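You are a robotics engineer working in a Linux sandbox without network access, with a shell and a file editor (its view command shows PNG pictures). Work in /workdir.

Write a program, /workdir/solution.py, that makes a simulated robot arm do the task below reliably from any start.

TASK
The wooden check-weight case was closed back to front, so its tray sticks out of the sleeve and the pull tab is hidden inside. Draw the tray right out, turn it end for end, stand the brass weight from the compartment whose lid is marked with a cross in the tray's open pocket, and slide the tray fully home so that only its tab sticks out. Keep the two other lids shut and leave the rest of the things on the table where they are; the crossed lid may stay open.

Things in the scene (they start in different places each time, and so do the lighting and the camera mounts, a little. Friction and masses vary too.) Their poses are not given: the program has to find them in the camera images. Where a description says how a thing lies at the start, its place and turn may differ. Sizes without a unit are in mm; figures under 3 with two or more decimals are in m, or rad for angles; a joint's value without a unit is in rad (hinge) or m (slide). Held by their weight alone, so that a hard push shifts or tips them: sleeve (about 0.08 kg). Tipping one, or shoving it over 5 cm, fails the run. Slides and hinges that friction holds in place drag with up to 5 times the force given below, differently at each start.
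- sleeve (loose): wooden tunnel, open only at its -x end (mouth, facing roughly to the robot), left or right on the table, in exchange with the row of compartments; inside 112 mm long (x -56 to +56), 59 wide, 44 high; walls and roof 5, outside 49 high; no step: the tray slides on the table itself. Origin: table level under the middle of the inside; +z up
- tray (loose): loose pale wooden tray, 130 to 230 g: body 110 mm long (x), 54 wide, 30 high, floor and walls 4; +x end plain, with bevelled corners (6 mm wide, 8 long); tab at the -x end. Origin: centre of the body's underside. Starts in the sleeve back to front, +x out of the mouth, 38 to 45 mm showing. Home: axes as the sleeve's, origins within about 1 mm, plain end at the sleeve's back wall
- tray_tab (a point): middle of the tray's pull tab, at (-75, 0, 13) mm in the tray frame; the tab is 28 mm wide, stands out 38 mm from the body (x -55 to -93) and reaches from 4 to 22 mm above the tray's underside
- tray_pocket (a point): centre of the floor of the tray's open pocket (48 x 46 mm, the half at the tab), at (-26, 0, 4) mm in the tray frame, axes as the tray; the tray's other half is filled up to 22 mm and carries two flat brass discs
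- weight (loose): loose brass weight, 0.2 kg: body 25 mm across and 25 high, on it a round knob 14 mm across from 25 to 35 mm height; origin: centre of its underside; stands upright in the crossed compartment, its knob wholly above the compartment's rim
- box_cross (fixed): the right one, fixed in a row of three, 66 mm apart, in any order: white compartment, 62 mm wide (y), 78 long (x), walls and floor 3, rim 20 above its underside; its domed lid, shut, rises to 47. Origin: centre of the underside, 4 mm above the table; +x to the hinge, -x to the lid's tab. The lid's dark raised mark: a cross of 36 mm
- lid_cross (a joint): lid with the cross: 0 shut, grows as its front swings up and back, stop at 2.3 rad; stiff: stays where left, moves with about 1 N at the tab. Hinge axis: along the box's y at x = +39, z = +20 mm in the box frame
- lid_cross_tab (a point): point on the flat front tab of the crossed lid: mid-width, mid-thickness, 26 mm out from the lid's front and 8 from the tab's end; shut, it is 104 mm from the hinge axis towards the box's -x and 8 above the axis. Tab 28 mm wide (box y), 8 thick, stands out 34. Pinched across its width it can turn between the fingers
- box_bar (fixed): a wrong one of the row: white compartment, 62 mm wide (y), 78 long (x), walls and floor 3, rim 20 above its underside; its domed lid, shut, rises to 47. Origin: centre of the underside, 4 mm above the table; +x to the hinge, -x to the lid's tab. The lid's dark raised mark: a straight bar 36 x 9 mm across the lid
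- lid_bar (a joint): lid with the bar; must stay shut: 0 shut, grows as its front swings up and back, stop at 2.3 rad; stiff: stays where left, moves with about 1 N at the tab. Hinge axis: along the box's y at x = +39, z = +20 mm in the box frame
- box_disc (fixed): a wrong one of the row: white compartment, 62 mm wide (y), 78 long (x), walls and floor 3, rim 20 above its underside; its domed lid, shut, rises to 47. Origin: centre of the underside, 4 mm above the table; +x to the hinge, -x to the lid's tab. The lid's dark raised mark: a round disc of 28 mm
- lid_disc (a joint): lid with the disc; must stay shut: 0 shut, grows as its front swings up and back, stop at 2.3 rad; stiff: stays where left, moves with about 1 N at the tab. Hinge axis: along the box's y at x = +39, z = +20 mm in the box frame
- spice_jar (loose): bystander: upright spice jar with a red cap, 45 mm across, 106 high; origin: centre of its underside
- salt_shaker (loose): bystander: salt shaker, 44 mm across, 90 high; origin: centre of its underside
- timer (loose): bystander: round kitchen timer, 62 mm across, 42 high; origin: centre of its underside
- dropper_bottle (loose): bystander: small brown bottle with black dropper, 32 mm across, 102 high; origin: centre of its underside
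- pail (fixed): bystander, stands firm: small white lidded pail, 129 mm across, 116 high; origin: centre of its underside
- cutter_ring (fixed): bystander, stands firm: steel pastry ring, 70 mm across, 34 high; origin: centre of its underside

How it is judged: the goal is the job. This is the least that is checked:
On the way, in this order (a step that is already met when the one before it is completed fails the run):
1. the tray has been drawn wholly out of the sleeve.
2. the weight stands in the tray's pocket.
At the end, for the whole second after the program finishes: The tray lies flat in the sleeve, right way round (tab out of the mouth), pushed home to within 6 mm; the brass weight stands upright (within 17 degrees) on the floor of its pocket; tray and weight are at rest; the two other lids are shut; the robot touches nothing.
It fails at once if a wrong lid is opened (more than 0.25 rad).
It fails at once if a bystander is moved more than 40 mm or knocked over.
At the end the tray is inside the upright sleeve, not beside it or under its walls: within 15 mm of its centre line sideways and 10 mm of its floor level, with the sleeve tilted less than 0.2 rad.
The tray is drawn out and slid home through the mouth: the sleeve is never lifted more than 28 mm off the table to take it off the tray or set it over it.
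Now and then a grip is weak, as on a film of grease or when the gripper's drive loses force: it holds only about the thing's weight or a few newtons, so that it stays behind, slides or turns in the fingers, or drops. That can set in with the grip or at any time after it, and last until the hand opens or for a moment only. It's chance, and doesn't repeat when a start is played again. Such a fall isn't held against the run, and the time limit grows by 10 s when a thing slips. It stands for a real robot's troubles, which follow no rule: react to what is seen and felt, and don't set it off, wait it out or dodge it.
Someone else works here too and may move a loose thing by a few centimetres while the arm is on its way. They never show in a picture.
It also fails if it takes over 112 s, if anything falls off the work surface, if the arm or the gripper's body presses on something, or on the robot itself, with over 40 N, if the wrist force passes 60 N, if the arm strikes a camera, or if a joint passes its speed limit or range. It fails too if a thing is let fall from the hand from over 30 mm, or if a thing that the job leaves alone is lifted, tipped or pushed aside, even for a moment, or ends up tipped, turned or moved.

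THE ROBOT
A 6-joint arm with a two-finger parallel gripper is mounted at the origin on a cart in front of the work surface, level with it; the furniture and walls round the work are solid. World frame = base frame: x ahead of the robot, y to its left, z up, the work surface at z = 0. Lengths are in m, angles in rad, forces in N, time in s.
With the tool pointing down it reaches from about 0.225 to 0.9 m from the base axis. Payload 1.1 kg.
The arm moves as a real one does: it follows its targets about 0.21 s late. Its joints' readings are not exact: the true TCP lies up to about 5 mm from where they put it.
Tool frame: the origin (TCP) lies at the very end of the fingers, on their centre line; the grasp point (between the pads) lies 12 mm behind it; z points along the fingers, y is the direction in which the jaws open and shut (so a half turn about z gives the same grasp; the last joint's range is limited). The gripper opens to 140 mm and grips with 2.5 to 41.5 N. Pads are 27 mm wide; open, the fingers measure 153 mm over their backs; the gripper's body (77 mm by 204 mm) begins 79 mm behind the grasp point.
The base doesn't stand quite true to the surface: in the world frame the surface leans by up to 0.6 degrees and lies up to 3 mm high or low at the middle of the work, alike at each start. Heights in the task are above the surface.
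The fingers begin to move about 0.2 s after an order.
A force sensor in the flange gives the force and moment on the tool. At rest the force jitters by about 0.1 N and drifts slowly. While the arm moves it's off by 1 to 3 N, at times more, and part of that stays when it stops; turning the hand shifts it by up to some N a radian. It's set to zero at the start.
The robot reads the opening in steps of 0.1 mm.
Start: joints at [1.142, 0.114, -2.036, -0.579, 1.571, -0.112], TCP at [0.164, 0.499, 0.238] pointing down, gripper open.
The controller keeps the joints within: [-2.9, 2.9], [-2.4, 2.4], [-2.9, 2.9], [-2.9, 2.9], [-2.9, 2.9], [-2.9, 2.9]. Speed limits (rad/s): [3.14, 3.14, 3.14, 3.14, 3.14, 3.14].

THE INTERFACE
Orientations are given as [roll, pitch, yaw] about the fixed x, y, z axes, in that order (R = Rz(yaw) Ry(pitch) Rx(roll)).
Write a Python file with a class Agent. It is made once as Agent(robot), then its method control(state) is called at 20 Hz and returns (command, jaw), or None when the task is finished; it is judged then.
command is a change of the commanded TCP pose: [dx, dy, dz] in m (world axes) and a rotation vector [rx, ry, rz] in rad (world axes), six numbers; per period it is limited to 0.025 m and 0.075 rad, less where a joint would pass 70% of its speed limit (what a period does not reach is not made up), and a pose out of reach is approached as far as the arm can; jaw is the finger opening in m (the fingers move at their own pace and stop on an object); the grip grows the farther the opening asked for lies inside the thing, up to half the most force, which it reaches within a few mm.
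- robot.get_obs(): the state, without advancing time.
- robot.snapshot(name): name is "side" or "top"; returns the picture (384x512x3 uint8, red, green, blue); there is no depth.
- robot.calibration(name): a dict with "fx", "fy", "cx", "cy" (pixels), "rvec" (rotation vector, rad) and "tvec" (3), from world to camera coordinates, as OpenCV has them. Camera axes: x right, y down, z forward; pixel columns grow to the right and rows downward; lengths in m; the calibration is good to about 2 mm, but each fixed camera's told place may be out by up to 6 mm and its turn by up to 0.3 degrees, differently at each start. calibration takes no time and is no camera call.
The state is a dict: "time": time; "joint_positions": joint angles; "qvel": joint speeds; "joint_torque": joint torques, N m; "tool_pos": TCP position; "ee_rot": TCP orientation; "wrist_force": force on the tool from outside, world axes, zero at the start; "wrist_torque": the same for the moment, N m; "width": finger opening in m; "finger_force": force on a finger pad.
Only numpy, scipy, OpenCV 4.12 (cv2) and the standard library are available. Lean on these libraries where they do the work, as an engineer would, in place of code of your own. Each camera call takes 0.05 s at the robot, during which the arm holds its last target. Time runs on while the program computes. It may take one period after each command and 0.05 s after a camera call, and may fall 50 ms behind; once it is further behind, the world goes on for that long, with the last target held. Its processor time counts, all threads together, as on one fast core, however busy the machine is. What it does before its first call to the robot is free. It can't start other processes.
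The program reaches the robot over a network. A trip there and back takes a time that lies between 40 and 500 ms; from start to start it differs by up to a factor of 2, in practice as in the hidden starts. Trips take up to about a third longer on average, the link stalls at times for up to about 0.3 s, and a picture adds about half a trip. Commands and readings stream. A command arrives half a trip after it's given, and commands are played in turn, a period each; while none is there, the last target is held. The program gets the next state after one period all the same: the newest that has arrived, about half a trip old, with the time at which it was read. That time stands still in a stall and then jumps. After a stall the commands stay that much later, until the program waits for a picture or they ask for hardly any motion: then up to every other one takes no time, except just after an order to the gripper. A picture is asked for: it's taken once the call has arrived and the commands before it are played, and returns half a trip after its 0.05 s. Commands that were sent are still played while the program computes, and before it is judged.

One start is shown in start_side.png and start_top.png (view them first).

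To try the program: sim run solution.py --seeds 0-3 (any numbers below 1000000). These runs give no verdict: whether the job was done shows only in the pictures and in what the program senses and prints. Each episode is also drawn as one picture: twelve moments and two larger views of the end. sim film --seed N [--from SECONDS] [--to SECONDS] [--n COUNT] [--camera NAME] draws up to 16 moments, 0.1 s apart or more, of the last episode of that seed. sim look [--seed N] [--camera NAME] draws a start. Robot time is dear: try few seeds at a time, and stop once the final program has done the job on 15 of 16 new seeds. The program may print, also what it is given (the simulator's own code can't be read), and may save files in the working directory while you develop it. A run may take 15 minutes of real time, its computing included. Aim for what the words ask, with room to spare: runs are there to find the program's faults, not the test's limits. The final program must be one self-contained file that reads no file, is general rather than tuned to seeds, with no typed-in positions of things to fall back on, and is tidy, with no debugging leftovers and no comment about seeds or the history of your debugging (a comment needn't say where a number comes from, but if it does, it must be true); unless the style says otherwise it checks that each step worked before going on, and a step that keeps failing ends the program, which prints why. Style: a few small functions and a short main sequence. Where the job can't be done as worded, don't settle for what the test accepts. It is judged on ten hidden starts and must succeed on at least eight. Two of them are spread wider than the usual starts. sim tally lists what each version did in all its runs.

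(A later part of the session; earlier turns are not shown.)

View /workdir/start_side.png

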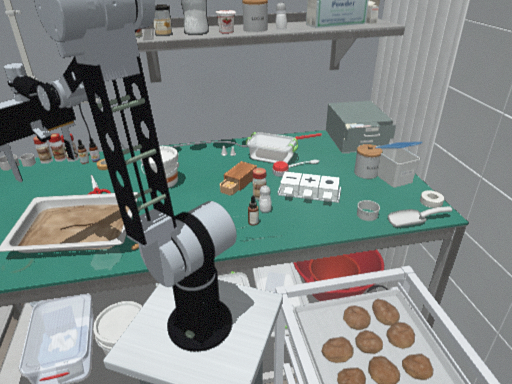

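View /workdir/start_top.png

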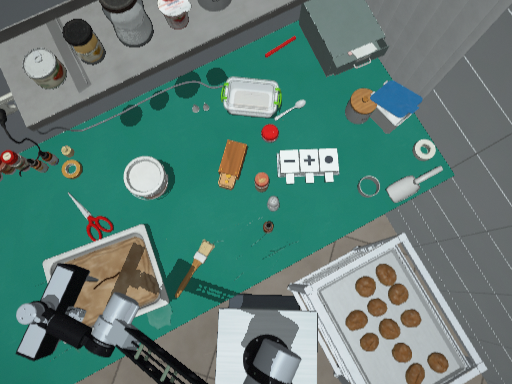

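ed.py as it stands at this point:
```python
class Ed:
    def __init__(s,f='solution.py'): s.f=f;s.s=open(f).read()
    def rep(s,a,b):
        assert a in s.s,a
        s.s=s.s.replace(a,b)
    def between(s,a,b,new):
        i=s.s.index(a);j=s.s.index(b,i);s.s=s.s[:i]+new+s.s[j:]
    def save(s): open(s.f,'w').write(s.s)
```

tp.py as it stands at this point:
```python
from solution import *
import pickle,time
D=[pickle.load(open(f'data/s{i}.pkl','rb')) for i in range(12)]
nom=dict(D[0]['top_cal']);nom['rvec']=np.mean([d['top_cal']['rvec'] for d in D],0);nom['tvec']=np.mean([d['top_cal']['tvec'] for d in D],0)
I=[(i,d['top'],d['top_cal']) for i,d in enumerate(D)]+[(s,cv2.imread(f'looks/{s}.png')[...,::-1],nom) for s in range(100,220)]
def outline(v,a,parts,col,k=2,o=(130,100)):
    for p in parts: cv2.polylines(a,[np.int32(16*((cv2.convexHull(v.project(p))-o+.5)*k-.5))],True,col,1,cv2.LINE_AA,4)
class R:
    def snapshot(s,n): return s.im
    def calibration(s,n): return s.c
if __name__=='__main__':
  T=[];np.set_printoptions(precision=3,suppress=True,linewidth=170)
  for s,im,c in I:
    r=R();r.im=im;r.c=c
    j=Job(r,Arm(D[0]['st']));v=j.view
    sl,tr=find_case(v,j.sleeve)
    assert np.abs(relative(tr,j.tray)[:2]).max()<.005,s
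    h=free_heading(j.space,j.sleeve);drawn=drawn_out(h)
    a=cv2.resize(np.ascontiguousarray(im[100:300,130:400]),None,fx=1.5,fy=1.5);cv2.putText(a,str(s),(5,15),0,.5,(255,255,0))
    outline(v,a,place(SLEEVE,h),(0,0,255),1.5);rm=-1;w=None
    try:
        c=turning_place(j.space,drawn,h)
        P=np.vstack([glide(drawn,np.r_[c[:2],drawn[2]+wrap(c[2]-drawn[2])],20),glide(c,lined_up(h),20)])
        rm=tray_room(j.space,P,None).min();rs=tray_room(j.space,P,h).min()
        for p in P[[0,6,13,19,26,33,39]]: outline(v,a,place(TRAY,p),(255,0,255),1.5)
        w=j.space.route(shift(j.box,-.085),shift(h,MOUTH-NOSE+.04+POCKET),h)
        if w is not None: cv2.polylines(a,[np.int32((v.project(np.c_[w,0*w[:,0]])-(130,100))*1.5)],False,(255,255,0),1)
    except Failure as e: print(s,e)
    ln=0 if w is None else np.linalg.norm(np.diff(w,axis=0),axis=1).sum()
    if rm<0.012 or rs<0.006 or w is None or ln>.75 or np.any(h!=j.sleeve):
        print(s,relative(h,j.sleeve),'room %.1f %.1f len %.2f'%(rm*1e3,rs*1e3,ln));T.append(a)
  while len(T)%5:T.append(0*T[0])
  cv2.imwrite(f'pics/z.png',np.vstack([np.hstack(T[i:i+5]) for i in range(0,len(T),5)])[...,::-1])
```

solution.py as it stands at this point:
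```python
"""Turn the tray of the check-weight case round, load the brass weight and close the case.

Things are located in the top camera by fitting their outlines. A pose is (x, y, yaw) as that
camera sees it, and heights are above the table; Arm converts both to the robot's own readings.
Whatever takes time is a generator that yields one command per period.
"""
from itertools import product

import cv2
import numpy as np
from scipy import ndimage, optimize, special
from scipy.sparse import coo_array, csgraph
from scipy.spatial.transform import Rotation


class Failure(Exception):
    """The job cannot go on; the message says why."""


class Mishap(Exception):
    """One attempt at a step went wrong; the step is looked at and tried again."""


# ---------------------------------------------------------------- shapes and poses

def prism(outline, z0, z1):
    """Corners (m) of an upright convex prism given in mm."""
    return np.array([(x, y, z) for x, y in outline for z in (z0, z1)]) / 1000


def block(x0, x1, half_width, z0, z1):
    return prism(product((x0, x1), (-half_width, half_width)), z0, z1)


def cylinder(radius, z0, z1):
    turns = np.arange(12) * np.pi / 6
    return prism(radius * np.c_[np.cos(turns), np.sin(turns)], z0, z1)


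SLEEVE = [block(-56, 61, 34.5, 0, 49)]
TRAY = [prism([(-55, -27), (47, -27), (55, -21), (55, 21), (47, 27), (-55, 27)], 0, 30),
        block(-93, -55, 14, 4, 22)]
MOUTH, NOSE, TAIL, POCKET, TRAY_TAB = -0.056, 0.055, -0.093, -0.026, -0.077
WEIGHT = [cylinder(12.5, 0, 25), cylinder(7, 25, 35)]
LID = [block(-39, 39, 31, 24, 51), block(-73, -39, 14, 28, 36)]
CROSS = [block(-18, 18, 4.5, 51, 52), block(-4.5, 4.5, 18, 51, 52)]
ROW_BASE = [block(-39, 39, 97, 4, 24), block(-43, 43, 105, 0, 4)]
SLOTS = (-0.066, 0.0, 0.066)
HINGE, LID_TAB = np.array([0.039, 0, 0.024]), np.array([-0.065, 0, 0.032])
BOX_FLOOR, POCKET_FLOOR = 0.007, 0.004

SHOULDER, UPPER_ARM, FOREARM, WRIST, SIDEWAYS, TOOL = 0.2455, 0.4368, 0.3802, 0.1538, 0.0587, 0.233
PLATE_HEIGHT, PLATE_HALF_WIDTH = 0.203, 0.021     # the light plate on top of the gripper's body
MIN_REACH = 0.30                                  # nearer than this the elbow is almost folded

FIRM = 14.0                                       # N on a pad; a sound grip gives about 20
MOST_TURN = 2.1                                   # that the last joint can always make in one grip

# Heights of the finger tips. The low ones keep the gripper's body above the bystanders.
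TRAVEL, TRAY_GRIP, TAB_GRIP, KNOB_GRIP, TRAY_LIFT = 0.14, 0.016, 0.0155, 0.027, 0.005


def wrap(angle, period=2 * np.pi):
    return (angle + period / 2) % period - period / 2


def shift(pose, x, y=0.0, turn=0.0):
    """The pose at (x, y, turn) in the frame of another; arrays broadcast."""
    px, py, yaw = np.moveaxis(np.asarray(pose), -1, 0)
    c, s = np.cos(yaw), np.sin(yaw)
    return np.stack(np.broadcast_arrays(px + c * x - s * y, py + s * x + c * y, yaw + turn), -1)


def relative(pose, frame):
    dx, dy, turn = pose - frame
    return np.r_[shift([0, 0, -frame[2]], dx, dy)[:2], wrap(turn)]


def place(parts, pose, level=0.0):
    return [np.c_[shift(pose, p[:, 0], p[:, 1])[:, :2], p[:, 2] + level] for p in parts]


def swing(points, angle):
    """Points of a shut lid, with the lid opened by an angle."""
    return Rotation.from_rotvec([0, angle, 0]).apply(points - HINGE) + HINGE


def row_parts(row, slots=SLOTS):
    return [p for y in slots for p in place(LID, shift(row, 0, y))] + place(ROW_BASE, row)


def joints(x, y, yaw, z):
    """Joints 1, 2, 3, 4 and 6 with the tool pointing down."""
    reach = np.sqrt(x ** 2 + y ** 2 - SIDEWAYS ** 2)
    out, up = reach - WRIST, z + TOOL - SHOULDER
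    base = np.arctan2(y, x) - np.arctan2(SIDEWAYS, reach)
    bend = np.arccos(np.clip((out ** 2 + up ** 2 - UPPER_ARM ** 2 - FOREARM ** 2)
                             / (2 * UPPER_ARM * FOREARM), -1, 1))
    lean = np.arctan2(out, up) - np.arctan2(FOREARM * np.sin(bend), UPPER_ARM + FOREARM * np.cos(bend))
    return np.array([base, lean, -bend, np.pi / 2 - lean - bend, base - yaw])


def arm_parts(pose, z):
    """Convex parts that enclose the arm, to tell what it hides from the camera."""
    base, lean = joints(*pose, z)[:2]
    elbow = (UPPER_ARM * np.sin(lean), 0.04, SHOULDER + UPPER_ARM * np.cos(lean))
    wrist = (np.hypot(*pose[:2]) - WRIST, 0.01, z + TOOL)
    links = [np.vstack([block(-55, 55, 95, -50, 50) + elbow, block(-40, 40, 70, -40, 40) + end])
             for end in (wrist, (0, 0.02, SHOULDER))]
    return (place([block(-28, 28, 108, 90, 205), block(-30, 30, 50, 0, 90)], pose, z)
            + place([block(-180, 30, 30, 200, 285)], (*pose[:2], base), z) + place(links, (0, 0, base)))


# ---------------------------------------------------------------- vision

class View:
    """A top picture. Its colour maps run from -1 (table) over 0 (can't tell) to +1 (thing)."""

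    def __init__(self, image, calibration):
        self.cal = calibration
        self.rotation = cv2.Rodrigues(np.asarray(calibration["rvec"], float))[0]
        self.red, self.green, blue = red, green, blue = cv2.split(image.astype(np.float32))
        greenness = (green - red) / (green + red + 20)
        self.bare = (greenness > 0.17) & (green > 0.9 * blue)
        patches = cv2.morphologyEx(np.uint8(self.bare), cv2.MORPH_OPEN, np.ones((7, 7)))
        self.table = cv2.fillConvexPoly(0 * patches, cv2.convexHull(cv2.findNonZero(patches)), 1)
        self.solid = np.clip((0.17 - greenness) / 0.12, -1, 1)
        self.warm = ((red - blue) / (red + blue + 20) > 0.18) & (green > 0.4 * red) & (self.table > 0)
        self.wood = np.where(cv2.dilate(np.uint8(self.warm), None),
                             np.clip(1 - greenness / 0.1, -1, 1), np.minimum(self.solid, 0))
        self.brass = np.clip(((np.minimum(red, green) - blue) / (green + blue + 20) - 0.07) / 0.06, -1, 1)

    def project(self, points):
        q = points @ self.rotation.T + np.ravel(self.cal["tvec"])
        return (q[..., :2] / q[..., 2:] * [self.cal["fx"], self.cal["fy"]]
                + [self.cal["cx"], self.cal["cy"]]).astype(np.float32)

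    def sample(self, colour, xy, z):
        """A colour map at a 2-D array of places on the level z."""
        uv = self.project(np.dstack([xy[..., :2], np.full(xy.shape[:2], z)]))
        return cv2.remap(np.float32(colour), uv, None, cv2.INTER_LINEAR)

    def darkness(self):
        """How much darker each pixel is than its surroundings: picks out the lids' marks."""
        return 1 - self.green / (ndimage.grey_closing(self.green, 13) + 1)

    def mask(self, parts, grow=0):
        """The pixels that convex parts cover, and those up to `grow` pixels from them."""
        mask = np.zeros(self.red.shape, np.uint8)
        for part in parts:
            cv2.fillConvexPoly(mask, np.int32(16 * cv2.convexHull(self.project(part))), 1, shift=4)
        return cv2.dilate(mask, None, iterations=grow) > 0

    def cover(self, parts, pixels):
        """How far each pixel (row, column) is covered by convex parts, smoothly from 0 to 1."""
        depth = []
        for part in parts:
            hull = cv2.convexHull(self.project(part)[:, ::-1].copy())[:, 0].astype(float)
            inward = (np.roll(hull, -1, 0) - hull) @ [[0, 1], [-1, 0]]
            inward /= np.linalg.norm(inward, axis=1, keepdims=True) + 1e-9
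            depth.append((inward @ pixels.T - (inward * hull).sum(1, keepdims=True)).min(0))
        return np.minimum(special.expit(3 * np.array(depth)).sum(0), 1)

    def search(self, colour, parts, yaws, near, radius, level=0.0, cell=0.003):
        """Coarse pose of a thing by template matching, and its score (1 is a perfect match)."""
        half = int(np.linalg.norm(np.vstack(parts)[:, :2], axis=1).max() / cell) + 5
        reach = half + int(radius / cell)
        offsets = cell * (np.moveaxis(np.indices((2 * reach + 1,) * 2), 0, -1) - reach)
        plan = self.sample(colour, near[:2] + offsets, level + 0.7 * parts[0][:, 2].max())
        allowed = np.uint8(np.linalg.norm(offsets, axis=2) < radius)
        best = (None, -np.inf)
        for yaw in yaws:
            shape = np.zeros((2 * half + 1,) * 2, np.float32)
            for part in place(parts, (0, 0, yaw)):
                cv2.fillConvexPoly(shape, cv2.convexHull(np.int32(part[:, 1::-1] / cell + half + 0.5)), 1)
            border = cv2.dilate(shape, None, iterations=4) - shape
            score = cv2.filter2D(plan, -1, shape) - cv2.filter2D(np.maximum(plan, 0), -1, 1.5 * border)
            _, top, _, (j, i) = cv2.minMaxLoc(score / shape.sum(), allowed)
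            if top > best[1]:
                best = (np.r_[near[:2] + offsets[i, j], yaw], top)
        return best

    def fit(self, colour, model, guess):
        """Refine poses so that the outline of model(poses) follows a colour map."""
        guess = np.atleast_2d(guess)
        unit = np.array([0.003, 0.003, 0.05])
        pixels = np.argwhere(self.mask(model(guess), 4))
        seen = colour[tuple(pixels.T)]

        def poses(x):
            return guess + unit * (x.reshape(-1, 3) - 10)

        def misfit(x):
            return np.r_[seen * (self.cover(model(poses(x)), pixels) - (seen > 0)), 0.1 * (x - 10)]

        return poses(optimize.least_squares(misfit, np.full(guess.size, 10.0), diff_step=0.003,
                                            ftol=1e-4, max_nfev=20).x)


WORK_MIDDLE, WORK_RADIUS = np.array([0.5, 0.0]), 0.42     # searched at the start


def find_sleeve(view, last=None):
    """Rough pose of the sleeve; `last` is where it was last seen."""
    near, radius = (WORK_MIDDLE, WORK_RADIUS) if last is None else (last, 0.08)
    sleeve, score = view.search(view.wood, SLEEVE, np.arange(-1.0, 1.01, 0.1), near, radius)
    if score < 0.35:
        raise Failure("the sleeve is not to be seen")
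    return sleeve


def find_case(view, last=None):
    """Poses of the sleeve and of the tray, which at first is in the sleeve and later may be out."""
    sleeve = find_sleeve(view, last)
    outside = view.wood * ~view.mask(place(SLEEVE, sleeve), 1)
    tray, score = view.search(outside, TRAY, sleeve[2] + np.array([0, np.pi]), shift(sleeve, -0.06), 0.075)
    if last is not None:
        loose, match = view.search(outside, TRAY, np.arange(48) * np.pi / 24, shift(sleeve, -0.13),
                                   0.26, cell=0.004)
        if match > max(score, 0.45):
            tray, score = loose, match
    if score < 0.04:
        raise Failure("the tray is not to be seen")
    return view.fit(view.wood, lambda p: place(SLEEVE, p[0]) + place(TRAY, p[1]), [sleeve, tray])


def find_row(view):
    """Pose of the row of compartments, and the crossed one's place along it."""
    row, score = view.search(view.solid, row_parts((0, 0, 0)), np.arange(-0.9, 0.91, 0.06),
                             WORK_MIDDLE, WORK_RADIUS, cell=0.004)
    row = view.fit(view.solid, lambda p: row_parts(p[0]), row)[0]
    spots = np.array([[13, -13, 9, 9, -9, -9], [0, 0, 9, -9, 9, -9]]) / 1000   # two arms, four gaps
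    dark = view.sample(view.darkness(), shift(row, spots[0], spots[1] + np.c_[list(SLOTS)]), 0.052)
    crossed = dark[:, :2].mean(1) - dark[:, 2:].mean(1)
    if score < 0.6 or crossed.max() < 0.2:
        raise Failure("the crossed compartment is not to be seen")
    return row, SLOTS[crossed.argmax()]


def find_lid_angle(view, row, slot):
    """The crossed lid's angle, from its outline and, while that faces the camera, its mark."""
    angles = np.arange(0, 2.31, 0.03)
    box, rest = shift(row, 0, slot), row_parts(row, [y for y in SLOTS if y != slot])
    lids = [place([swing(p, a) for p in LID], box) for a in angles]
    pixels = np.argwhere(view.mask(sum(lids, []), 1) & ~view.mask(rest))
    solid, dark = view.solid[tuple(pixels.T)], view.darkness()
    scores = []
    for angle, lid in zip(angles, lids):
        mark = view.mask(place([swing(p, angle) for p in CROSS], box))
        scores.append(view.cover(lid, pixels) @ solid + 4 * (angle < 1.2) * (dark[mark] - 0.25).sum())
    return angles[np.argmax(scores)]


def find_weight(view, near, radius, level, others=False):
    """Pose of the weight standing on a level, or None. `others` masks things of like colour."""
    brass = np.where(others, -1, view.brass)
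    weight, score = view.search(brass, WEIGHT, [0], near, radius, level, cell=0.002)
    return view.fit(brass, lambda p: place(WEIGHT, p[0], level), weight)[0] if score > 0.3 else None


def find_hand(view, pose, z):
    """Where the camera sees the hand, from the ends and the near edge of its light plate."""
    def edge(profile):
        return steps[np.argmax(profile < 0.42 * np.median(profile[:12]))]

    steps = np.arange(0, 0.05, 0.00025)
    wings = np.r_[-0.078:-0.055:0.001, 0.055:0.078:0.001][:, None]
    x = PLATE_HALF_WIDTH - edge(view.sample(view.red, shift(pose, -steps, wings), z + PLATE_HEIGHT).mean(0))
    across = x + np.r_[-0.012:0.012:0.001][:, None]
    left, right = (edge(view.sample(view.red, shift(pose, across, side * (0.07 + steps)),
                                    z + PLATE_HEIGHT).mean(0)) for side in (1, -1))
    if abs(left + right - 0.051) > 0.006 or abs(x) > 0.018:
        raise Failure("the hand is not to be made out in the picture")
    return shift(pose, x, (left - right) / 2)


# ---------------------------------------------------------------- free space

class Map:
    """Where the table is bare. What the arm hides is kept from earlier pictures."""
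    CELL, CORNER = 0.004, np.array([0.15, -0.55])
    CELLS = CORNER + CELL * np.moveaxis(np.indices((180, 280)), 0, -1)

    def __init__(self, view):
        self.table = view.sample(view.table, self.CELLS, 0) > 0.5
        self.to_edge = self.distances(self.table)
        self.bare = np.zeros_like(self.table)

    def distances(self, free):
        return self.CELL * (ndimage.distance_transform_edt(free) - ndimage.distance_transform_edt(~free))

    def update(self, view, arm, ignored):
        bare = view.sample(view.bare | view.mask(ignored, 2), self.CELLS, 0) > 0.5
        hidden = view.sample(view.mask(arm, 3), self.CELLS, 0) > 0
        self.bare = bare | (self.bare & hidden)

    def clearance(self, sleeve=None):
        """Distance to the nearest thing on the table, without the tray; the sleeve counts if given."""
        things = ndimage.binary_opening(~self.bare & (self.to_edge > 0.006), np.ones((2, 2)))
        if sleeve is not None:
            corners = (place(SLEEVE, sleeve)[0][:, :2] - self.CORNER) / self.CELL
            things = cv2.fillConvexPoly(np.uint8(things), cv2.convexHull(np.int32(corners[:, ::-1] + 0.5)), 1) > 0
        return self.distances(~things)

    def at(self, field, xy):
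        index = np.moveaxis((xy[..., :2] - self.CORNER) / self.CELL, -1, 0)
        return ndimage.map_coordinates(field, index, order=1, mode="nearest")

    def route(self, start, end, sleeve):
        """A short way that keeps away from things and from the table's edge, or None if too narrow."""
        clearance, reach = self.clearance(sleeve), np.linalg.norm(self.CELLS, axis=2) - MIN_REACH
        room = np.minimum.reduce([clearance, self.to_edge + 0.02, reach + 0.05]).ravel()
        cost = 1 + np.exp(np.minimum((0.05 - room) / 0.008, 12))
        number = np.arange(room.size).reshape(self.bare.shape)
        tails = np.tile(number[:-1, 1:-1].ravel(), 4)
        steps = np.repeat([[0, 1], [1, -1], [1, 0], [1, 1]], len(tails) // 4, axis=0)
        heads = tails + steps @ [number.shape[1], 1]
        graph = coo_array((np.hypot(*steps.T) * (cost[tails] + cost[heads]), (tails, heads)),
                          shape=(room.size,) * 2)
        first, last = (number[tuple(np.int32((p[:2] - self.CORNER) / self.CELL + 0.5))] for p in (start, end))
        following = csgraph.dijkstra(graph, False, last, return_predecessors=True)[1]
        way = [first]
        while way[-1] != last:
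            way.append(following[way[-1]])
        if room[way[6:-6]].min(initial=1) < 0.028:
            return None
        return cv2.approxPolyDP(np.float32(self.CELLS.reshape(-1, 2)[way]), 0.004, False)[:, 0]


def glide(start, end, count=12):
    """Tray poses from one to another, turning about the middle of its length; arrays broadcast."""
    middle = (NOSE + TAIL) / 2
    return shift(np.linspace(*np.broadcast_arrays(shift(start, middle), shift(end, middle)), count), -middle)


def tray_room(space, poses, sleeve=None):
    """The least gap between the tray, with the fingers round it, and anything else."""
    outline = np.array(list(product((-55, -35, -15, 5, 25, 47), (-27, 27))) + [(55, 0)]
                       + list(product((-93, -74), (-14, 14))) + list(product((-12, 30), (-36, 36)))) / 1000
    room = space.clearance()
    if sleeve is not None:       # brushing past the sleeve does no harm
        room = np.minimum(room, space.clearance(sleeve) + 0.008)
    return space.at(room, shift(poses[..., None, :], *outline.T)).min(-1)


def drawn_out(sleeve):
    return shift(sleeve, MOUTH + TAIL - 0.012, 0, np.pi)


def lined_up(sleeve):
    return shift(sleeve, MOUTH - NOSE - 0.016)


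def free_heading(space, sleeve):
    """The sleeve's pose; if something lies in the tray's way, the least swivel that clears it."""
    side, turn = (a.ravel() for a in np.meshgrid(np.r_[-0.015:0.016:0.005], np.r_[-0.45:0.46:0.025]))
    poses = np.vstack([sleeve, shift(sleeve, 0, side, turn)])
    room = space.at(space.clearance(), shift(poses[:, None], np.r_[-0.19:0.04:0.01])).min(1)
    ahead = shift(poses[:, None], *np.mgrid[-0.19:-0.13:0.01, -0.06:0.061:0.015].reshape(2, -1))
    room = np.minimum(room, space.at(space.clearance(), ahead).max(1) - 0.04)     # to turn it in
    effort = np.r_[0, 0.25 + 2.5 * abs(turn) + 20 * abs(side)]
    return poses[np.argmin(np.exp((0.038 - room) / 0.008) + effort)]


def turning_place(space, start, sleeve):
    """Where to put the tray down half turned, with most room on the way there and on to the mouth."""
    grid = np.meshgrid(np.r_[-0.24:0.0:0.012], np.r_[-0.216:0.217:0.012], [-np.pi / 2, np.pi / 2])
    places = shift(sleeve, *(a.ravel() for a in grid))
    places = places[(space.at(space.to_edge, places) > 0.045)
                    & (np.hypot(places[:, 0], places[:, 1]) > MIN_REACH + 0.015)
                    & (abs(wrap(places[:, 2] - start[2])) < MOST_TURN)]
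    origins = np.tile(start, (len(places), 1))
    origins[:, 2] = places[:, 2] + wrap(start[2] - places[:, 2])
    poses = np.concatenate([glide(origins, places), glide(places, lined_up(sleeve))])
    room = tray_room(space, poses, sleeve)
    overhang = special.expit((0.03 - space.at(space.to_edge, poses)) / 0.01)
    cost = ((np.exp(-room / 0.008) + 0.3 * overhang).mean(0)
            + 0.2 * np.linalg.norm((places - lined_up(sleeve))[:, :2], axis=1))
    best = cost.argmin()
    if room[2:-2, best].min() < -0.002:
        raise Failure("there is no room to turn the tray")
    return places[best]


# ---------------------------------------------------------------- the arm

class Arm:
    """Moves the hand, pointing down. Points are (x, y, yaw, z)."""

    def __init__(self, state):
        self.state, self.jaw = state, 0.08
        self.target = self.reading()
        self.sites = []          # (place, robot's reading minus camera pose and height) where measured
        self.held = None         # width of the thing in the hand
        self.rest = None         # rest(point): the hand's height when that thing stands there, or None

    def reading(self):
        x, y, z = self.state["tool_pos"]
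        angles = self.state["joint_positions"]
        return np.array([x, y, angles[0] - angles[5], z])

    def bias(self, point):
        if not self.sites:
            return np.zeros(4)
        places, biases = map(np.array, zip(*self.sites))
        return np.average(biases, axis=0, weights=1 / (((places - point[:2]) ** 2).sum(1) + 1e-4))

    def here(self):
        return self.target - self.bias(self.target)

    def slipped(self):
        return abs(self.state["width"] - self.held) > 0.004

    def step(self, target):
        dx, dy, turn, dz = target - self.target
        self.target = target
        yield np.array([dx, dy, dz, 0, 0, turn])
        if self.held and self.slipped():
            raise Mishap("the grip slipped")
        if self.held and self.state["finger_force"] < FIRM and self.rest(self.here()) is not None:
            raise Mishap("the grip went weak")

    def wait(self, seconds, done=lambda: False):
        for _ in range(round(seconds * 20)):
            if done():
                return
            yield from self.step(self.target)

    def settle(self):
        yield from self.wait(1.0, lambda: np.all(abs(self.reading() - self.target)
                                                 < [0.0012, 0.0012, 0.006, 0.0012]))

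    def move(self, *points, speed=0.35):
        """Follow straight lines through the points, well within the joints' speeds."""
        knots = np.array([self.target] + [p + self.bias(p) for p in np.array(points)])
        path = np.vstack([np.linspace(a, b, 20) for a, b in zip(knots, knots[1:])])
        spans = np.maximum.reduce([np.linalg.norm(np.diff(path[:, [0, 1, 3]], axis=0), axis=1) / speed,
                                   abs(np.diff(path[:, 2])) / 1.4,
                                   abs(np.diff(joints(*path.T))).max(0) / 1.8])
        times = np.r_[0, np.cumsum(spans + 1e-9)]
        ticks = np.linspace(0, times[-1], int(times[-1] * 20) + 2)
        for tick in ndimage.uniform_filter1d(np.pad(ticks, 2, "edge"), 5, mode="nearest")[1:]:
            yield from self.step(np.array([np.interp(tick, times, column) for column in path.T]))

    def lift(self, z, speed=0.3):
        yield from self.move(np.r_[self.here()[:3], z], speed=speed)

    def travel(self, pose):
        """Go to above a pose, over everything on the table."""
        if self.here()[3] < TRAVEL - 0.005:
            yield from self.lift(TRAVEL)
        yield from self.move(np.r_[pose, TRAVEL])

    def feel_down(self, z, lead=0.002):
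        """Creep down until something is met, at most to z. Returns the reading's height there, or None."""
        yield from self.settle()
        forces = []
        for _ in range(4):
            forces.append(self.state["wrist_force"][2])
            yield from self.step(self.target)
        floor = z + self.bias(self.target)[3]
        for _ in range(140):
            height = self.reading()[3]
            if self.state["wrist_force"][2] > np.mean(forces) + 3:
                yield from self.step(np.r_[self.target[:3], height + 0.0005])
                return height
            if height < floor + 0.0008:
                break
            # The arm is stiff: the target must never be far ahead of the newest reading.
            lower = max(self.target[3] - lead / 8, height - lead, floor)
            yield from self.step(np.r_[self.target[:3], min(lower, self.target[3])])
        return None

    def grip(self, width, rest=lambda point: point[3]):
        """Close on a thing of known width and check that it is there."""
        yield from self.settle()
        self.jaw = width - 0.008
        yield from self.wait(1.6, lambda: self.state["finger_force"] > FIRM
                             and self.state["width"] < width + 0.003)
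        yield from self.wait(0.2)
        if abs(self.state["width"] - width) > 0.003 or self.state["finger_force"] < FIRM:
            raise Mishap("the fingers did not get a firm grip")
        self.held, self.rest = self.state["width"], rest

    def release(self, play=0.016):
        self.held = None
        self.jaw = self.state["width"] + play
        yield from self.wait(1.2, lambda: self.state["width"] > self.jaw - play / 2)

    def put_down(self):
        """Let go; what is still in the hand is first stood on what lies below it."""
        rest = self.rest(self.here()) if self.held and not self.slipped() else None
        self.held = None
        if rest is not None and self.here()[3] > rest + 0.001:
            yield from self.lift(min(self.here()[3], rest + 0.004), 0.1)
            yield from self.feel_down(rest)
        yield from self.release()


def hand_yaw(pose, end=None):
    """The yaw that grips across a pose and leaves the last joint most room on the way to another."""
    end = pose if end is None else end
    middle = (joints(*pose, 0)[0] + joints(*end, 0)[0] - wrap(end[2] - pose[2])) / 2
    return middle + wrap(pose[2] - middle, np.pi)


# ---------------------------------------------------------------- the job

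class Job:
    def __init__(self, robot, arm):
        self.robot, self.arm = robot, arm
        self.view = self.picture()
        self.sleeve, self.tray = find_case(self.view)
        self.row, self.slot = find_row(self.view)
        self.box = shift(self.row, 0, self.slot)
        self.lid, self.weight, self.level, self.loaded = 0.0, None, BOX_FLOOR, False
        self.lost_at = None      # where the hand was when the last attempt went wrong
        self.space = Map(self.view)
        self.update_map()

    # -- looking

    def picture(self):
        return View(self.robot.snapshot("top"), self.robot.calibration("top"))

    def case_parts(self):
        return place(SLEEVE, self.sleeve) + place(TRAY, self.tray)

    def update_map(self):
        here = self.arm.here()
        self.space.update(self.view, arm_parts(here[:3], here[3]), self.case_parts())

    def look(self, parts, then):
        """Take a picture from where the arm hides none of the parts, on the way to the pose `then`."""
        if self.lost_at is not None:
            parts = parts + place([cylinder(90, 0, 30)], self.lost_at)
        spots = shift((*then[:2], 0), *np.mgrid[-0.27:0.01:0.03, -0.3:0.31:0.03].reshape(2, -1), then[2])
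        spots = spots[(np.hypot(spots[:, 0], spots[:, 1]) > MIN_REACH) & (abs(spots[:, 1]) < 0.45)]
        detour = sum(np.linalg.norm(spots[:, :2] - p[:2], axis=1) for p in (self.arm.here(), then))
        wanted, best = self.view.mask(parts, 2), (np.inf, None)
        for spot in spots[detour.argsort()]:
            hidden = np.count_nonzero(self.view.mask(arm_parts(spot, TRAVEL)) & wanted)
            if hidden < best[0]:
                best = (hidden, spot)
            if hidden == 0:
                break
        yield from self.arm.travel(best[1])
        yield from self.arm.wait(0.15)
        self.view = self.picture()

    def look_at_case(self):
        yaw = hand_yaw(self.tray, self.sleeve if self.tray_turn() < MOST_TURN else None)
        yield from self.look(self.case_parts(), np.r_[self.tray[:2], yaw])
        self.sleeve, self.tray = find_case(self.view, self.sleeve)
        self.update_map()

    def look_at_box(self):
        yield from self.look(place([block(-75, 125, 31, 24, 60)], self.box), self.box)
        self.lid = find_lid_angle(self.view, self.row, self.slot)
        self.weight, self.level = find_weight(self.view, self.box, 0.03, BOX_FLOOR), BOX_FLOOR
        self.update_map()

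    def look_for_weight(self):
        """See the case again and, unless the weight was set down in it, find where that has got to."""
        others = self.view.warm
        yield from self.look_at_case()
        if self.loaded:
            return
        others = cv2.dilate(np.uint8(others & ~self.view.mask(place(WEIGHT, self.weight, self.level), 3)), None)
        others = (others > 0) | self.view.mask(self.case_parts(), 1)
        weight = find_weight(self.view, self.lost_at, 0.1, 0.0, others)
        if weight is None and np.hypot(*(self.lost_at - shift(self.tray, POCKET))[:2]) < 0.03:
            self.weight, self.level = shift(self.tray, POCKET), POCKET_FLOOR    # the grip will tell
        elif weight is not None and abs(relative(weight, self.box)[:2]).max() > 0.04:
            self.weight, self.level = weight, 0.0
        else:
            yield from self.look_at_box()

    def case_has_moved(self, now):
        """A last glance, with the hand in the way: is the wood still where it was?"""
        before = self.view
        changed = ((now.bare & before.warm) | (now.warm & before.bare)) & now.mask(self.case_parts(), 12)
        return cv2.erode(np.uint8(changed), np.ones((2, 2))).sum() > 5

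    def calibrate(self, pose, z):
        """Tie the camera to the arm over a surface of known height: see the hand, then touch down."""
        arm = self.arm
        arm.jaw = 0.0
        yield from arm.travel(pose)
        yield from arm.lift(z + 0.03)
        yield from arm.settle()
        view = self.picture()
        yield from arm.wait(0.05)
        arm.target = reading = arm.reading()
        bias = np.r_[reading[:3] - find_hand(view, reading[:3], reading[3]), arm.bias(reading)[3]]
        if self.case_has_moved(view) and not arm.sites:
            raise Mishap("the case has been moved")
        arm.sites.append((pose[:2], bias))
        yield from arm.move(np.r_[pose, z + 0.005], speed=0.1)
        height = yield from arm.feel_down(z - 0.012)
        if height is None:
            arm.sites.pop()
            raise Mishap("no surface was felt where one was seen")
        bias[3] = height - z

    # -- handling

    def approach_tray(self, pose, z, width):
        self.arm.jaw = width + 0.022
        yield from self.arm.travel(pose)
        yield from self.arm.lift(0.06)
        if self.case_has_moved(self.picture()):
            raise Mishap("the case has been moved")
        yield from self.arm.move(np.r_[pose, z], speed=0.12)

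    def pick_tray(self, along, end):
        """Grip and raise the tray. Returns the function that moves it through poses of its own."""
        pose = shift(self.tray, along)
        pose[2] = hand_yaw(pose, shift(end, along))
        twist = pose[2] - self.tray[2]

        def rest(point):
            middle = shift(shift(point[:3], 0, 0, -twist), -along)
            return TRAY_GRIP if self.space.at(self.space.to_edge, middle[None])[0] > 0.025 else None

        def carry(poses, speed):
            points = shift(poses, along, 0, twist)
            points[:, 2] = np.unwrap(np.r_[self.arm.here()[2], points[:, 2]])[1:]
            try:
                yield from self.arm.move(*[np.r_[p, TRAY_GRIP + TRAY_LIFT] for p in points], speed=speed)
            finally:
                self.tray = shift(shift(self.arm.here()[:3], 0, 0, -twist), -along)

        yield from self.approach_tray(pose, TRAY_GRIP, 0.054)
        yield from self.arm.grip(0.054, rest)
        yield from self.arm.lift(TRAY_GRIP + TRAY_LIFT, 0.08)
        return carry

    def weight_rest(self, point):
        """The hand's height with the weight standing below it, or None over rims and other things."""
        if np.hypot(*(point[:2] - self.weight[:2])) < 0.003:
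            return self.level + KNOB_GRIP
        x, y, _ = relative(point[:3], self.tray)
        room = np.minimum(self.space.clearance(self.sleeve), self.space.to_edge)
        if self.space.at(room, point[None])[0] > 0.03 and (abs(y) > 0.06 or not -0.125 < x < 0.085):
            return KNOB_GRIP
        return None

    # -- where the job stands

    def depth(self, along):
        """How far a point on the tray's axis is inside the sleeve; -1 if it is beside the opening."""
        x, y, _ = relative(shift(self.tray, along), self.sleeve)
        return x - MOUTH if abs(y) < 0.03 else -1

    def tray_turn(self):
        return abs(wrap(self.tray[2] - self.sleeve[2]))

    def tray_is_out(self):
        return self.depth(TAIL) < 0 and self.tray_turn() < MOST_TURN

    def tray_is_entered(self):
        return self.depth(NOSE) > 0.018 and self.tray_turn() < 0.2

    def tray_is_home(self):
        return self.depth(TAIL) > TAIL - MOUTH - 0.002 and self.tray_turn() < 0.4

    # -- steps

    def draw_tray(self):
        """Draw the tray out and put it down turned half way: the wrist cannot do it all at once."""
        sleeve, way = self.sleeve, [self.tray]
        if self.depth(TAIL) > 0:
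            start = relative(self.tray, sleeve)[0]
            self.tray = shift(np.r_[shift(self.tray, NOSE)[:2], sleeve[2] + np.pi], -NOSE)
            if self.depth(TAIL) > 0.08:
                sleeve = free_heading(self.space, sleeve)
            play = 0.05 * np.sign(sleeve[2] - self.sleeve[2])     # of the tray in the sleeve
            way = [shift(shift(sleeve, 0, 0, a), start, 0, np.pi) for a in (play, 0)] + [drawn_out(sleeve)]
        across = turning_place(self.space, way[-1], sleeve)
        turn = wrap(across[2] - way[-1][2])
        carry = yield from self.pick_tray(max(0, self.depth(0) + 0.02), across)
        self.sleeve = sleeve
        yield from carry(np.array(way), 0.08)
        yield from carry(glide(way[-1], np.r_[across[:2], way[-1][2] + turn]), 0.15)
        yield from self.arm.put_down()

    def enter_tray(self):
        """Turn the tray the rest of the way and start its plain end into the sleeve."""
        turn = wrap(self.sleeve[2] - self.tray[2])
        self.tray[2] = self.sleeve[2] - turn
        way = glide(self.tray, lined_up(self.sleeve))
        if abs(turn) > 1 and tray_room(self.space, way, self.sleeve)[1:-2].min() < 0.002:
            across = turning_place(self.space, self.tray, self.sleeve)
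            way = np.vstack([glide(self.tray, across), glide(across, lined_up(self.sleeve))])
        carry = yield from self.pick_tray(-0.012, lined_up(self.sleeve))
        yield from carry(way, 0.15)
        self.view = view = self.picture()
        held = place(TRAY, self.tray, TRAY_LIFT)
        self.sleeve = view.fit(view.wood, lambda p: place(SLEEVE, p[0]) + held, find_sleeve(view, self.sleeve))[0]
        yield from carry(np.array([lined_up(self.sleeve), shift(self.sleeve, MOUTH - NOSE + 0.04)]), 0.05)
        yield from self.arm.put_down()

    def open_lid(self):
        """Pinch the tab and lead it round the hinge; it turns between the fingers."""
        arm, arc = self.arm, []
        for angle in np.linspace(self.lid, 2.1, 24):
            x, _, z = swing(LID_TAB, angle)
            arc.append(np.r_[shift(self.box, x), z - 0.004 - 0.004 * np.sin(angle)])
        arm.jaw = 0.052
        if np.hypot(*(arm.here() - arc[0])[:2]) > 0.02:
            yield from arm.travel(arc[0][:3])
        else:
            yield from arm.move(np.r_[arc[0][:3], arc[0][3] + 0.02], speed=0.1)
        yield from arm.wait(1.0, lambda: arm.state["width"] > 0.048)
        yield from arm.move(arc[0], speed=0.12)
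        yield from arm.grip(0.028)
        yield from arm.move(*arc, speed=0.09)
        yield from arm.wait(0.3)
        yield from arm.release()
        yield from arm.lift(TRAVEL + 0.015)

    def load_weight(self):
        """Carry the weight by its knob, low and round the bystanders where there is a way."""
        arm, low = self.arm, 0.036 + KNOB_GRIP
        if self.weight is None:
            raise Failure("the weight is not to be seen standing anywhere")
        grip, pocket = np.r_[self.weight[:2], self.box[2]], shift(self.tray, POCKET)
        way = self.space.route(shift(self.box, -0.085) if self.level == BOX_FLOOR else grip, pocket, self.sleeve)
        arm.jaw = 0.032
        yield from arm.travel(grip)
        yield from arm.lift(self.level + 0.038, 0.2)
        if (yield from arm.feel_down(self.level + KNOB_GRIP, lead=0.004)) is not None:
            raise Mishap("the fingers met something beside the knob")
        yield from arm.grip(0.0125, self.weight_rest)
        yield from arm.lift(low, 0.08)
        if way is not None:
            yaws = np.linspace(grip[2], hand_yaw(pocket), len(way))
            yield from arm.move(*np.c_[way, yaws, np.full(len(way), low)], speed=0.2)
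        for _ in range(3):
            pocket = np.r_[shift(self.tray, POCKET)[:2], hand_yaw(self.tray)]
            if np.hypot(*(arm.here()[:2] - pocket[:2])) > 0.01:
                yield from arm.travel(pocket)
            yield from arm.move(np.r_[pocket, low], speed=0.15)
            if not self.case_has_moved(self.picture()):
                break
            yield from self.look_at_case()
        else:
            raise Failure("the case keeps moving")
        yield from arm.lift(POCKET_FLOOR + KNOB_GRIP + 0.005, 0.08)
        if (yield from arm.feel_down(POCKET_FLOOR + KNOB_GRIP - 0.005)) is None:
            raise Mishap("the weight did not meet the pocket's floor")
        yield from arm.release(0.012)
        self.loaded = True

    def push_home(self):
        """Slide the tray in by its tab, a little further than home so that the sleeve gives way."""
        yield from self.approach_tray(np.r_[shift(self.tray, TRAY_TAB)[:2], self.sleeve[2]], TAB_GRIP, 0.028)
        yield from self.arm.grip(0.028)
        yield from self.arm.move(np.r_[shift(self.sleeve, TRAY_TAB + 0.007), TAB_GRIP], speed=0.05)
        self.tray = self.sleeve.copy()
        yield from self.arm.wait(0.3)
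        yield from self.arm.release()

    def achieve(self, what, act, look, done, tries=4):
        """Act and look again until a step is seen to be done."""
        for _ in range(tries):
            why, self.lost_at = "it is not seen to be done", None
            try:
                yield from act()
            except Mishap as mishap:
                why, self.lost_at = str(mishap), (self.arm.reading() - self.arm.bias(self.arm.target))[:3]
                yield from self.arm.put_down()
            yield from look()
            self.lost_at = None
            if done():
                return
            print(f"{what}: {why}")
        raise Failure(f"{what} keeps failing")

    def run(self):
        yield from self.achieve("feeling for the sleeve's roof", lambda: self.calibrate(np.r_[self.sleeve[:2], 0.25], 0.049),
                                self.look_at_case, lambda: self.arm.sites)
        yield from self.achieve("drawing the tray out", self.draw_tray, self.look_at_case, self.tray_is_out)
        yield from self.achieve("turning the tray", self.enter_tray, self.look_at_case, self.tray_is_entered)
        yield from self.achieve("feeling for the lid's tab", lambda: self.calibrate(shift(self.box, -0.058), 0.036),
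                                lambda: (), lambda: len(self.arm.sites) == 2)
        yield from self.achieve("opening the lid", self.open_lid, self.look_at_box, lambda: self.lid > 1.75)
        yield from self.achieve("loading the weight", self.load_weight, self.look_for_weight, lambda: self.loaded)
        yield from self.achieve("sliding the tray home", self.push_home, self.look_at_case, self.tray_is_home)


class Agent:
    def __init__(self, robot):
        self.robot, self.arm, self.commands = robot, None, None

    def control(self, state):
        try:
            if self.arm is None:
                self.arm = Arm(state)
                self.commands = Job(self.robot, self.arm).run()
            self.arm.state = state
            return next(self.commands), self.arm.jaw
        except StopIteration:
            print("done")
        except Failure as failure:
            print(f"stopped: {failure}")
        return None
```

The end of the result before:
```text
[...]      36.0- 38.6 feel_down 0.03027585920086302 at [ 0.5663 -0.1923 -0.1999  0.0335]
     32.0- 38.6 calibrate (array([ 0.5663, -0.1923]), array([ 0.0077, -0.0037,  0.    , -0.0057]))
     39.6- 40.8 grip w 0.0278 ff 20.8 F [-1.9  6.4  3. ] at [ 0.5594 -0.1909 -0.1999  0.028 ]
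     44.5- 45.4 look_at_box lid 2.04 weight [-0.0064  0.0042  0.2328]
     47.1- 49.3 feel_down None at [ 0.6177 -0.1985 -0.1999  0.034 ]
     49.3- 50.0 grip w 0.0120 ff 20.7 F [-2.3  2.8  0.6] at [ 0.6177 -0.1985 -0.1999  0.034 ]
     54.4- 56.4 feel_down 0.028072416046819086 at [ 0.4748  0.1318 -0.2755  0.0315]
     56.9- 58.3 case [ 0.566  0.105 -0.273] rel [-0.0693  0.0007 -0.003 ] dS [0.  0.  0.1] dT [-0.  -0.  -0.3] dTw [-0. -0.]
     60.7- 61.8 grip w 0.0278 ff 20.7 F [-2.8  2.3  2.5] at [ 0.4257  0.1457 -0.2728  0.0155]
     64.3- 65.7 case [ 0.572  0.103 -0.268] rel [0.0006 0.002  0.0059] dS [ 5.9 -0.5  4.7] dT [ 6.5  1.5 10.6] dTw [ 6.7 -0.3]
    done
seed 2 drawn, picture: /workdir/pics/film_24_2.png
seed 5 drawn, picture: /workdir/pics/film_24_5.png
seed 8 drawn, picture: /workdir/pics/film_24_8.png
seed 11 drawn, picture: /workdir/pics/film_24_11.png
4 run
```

```bash
cd /workdir; python3 - <<'E'
from ed import *
e=Ed()
e.rep("0.203, 0.021 ","0.194, 0.022 ")
e.rep("abs(left + right - 0.051) > 0.006","abs(left + right - 0.053) > 0.007")
e.between('def free_heading','# ---------------------------------------------------------------- the arm','''def turning_place(space, start, sleeve):
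    """Where to put the tray down half turned, and the least room on the way there and to the mouth."""
    grid = np.meshgrid(np.r_[-0.24:0.0:0.012], np.r_[-0.216:0.217:0.012], [-np.pi / 2, np.pi / 2])
    places = shift(sleeve, *(a.ravel() for a in grid))
    places = places[(space.at(space.to_edge, places) > 0.045)
                    & (np.hypot(places[:, 0], places[:, 1]) > MIN_REACH + 0.015)
                    & (abs(wrap(places[:, 2] - start[2])) < MOST_TURN)]
    poses = np.concatenate([glide(start, places), glide(places, lined_up(sleeve))])
    room = tray_room(space, poses, sleeve)
    overhang = special.expit((0.03 - space.at(space.to_edge, poses)) / 0.01)
    best = np.argmin((np.exp(-room / 0.008) + 0.3 * overhang).mean(0)
                     + 0.2 * np.linalg.norm((places - lined_up(sleeve))[:, :2], axis=1))
    return places[best], room[1:, best].min()


def free_heading(space, sleeve):
    """The sleeve's pose; if something lies in the tray's way, the least swivel that clears it."""
    side, turn = np.meshgrid(np.arange(-3, 4) * 0.005, np.arange(-9, 10) * 0.05)
    poses = shift(sleeve, 0, side, turn)
    room = space.at(space.clearance(), shift(poses[:, :, None], np.r_[-0.19:0.04:0.01])).min(2)
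    cost = np.exp((0.038 - room) / 0.008) + 2.5 * abs(turn) + 20 * abs(side) + 0.25 * ((turn != 0) | (side != 0))
    best = (None, 0.0)
    for i in cost.min(1).argsort()[:7]:
        pose = poses[i, cost[i].argmin()]
        gap = min(turning_place(space, drawn_out(pose), pose)[1], room[i, cost[i].argmin()] - 0.03)
        if gap > best[1]:
            best = (pose, gap)
        if gap > 0.008:
            break
    if best[0] is None:
        raise Failure("there is no room to draw the tray out and turn it")
    return best[0]


''')
e.between('def glide','def tray_room','''def glide(start, end):
    """Tray poses from one to another, turning about the middle of its length; arrays broadcast."""
    middle = (NOSE + TAIL) / 2
    start, change = shift(start, middle), shift(end, middle) - shift(start, middle)
    change[..., 2] = wrap(change[..., 2])
    return shift(start + np.linspace(0, change, 12), -middle)


''')
e.rep('''        across = turning_place(self.space, way[-1], sleeve)
        turn = wrap(across[2] - way[-1][2])
''','''        across, _ = turning_place(self.space, way[-1], sleeve)
''')
e.rep("glide(way[-1], np.r_[across[:2], way[-1][2] + turn])","glide(way[-1], across)")
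e.rep('''        turn = wrap(self.sleeve[2] - self.tray[2])
        self.tray[2] = self.sleeve[2] - turn
''','')
e.rep("if abs(turn) > 1 and","if self.tray_turn() > 1 and")
e.rep("across = turning_place(self.space, self.tray","across, _ = turning_place(self.space, self.tray")
e.rep("play = 0.05 * np.sign(sleeve[2] - self.sleeve[2])","play = 0.06 * np.sign(sleeve[2] - self.sleeve[2])")
e.rep("TRAY_TAB + 0.007","TRAY_TAB + 0.006")
e.save()
e=Ed('tp.py');e.rep("c=turning_place(j.space,drawn,h)","c,_=turning_place(j.space,drawn,h)");e.rep("glide(drawn,np.r_[c[:2],drawn[2]+wrap(c[2]-drawn[2])],20),glide(c,lined_up(h),20)","glide(drawn,c),glide(c,lined_up(h))");e.rep("[0,6,13,19,26,33,39]","[0,4,8,11,15,19,23]");e.save()
E
OMP_NUM_THREADS=1 python3 tp.py; cat solution.py dbg.py > dev.py; sim run dev.py --seeds 150,124,207,216 | grep -v -E "feel_down|grip w"
```

```text
0 [0.  0.  0.1] room 22.7 18.9 len 0.45
4 [0.  0.  0.4] room 20.9 18.3 len 0.44
8 [ 0.   0.  -0.4] room 12.3 12.3 len 0.64
102 [ 0.    0.   -0.15] room 16.8 16.8 len 0.61
104 [ 0.   0.  -0.3] room 22.2 20.5 len 0.62
105 [ 0.   0.  -0.2] room 15.4 13.8 len 0.59
111 [0.   0.   0.25] room 18.2 17.4 len 0.51
112 [0.  0.  0.3] room 22.0 17.8 len 0.38
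113 [0.  0.  0.1] room 20.3 20.1 len 0.47
116 [ 0.   0.  -0.2] room 9.9 9.9 len 0.61
120 [0.   0.   0.15] room 17.9 17.9 len 0.45
131 [ 0.    0.   -0.35] room 19.2 19.2 len 0.45
139 [ 0.   0.  -0.4] room 16.9 16.9 len 0.50
150 [ 0.    0.   -0.45] room 21.7 16.3 len 0.47
153 [ 0.    0.   -0.25] room 16.8 14.7 len 0.65
163 [ 0.   0.  -0.1] room 19.1 17.4 len 0.33
165 [ 0.     0.005 -0.45 ] room 14.3 14.3 len 0.57
167 [ 0.   0.  -0.2] room 20.2 18.2 len 0.57
179 [ 0.   0.  -0.3] room 19.3 17.9 len 0.55
181 [0.  0.  0.3] room 20.3 18.6 len 0.55
184 [ 0.    0.   -0.45] room 15.7 15.6 len 0.58
189 [0.   0.   0.35] room 14.7 14.2 len 0.52
192 [ 0.   0.  -0.4] room 24.1 20.2 len 0.48
194 [0. 0. 0.] room 11.9 11.9 len 0.34
195 [ 0.    0.   -0.15] room 20.1 17.6 len 0.51
197 [0.  0.  0.4] room 20.6 20.6 len 0.49
199 [ 0.    0.   -0.15] room 22.1 18.6 len 0.59
200 [0.   0.   0.25] room 21.7 20.8 len 0.39
201 [ 0.     0.015 -0.2  ] room 17.5 17.1 len 0.50
204 [ 0.    0.   -0.25] room 23.8 19.0 len 0.58
205 [ 0.    0.   -0.15] room 19.0 17.7 len 0.50
206 [ 0.   0.  -0.1] room 18.4 17.8 len 0.46
seed 150: ran (70.85 s, 2.08 s of it while the program computed)
  peaks (forces smoothed over 0.04 s; joint_speed as a share of its limit): {'wrist_N': 21.83, 'joint_speed': 0.48}
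  printed:
    log 1081_3227
      0.0-  7.4 calibrate (array([0.4969, 0.2015]), array([ 0.0007,  0.0024,  0.    , -0.0021]))
      7.4-  8.8 case [ 0.497  0.202 -0.1  ] rel [-0.0435  0.0002 -3.1241] dS [0.5 0.1 1.7] dT [ 0.2 -0.2  6.5] dTw [-0.2  0.3]
     19.1- 20.5 case [ 0.499  0.21  -0.42 ] rel [-0.1269  0.0527 -1.6309] dS [-0.3  3.8 80.8] dT [ 1.9  1.  20.7] dTw [-0.  -2.1]
     30.2- 33.4 case [ 0.5    0.21  -0.418] rel [-0.0705 -0.0004 -0.0089] dS [0.7 0.  1.6] dT [ 1.2 -0.5 -7.3] dTw [ 0.9 -0.9]
     33.4- 40.8 calibrate (array([ 0.42  , -0.1744]), array([ 0.0002,  0.0033,  0.    , -0.0058]))
     47.0- 47.8 look_at_box lid 2.01 weight [-0.0039 -0.0008  0.1724]
     60.0- 61.3 case [ 0.5    0.21  -0.417] rel [-0.0704 -0.0004 -0.0086] dS [0.  0.  0.2] dT [0.1 0.  0.6] dTw [ 0.1 -0. ]
     67.6- 68.9 case [ 0.504  0.208 -0.419] rel [ 0.001  -0.003  -0.0313] dS [ 5.   0.1 -1.2] dT [  6.   -2.9 -32.5] dTw [ 4.3 -5. ]
    done
seed 124: ran (76.34 s, 2.03 s of it while the program computed)
  peaks (forces smoothed over 0.04 s; joint_speed as a share of its limit): {'wrist_N': 14.35, 'joint_speed': 0.41}
  printed:
    log 394_3226
      0.0- 10.1 calibrate (array([ 0.5445, -0.2692]), array([-0.0103, -0.0011,  0.    , -0.0065]))
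     10.1- 11.3 case [ 0.545 -0.269  0.143] rel [-0.0431 -0.0004 -3.1333] dS [ 0.2 -0.2  0.9] dT [-0.   0.4 -9.7] dTw [ 0.1 -0.4]
     21.4- 24.7 case [ 0.545 -0.269  0.146] rel [-0.1065  0.2143 -1.5536] dS [-0.2  0.4  2.7] dT [ 1.6  0.7 19.9] dTw [ 1.  -1.5]
     35.2- 36.6 case [ 0.545 -0.269  0.145] rel [-0.0888  0.      0.0045] dS [ 0.2  0.  -1.2] dT [-17.6   0.1   3.3] dTw [-17.4  -2.4]
     36.6- 42.7 calibrate (array([0.5605, 0.2488]), array([-0.0091, -0.0022,  0.    , -0.0017]))
     49.0- 50.1 look_at_box lid 2.07 weight [-0.0072 -0.0019 -0.0504]
     64.0- 65.3 case [ 0.542 -0.271  0.192] rel [-0.1055  0.0043 -0.1024] dS [-2.9 -2.  46.4] dT [-19.7  -2.5 -60.5] dTw [-19.1  -5.4]
     72.8- 74.1 case [ 0.565 -0.274  0.084] rel [ 0.0015 -0.001   0.0172] dS [  22.1   -7.  -107.3] dT [ 23.5  -8.1 -90.1] dTw [24.6 -3.5]
    done
seed 207: ran (10.72 s, 1.19 s of it while the program computed)
  peaks (forces smoothed over 0.04 s; joint_speed as a share of its limit): {'wrist_N': 8.21, 'joint_speed': 0.23}
  printed:
    log 1002_3230
      0.0-  7.0 calibrate (array([0.5305, 0.1483]), array([ 0.0028, -0.0019,  0.    , -0.0025]))
      7.0-  8.5 case [0.531 0.148 0.062] rel [-0.0399  0.0042 -3.054 ] dS [0.  0.  0.2] dT [-0.1 -0.  -0.3] dTw [0.1 0. ]
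    stopped: there is no room to draw the tray out and turn it
seed 216: ran (66.37 s, 2.09 s of it while the program computed)
  peaks (forces smoothed over 0.04 s; joint_speed as a share of its limit): {'wrist_N': 22.57, 'joint_speed': 0.5}
  printed:
    log 5235_3228
      0.0-  7.5 calibrate (array([0.6398, 0.0791]), array([-0.0021, -0.0088,  0.    , -0.0029]))
      7.5-  9.0 case [0.64  0.079 0.067] rel [-0.0458 -0.0007  3.1288] dS [ 0.4 -0.2  5.7] dT [ 0.  -0.1  3.6] dTw [-0.   0.1]
     18.8- 22.1 case [ 0.639  0.081 -0.096] rel [-0.1712  0.0967 -1.6513] dS [-1.1  1.9 87.1] dT [ 0.7 -0.1  6.6] dTw [-0.2 -0.7]
     31.1- 32.7 case [ 0.64   0.081 -0.095] rel [-0.073  -0.0007 -0.0004] dS [ 1.  -0.   2.5] dT [-1.  -0.9  2.1] dTw [-1.1 -0.8]
     32.7- 38.2 calibrate (array([ 0.4298, -0.1238]), array([-0.0031, -0.0058,  0.    , -0.0053]))
     44.2- 45.1 look_at_box lid 2.04 weight [-0.006  -0.0057 -0.1728]
     55.6- 57.0 case [ 0.64   0.081 -0.094] rel [-0.0729 -0.0006 -0.0023] dS [-0.  -0.   0.5] dT [ 0.1  0.  -1.3] dTw [ 0.1 -0. ]
     63.1- 64.5 case [ 0.645  0.08  -0.096] rel [0.0009 0.0018 0.0291] dS [ 4.8 -0.4 -1.7] dT [ 5.8  1.4 27.4] dTw [5.9 0.8]
    done
seed 124 drawn, picture: /workdir/pics/film_28_124.png
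seed 150 drawn, picture: /workdir/pics/film_28_150.png
seed 207 drawn, picture: /workdir/pics/film_28_207.png
seed 216 drawn, picture: /workdir/pics/film_28_216.png
4 run
Traceback (most recent call last):
  File "/workdir/tp.py", line 18, in <module>
    h=free_heading(j.space,j.sleeve);drawn=drawn_out(h)
  File "/workdir/solution.py", line 386, in free_heading
    raise Failure("there is no room to draw the tray out and turn it")
solution.Failure: there is no room to draw the tray out and turn it
```

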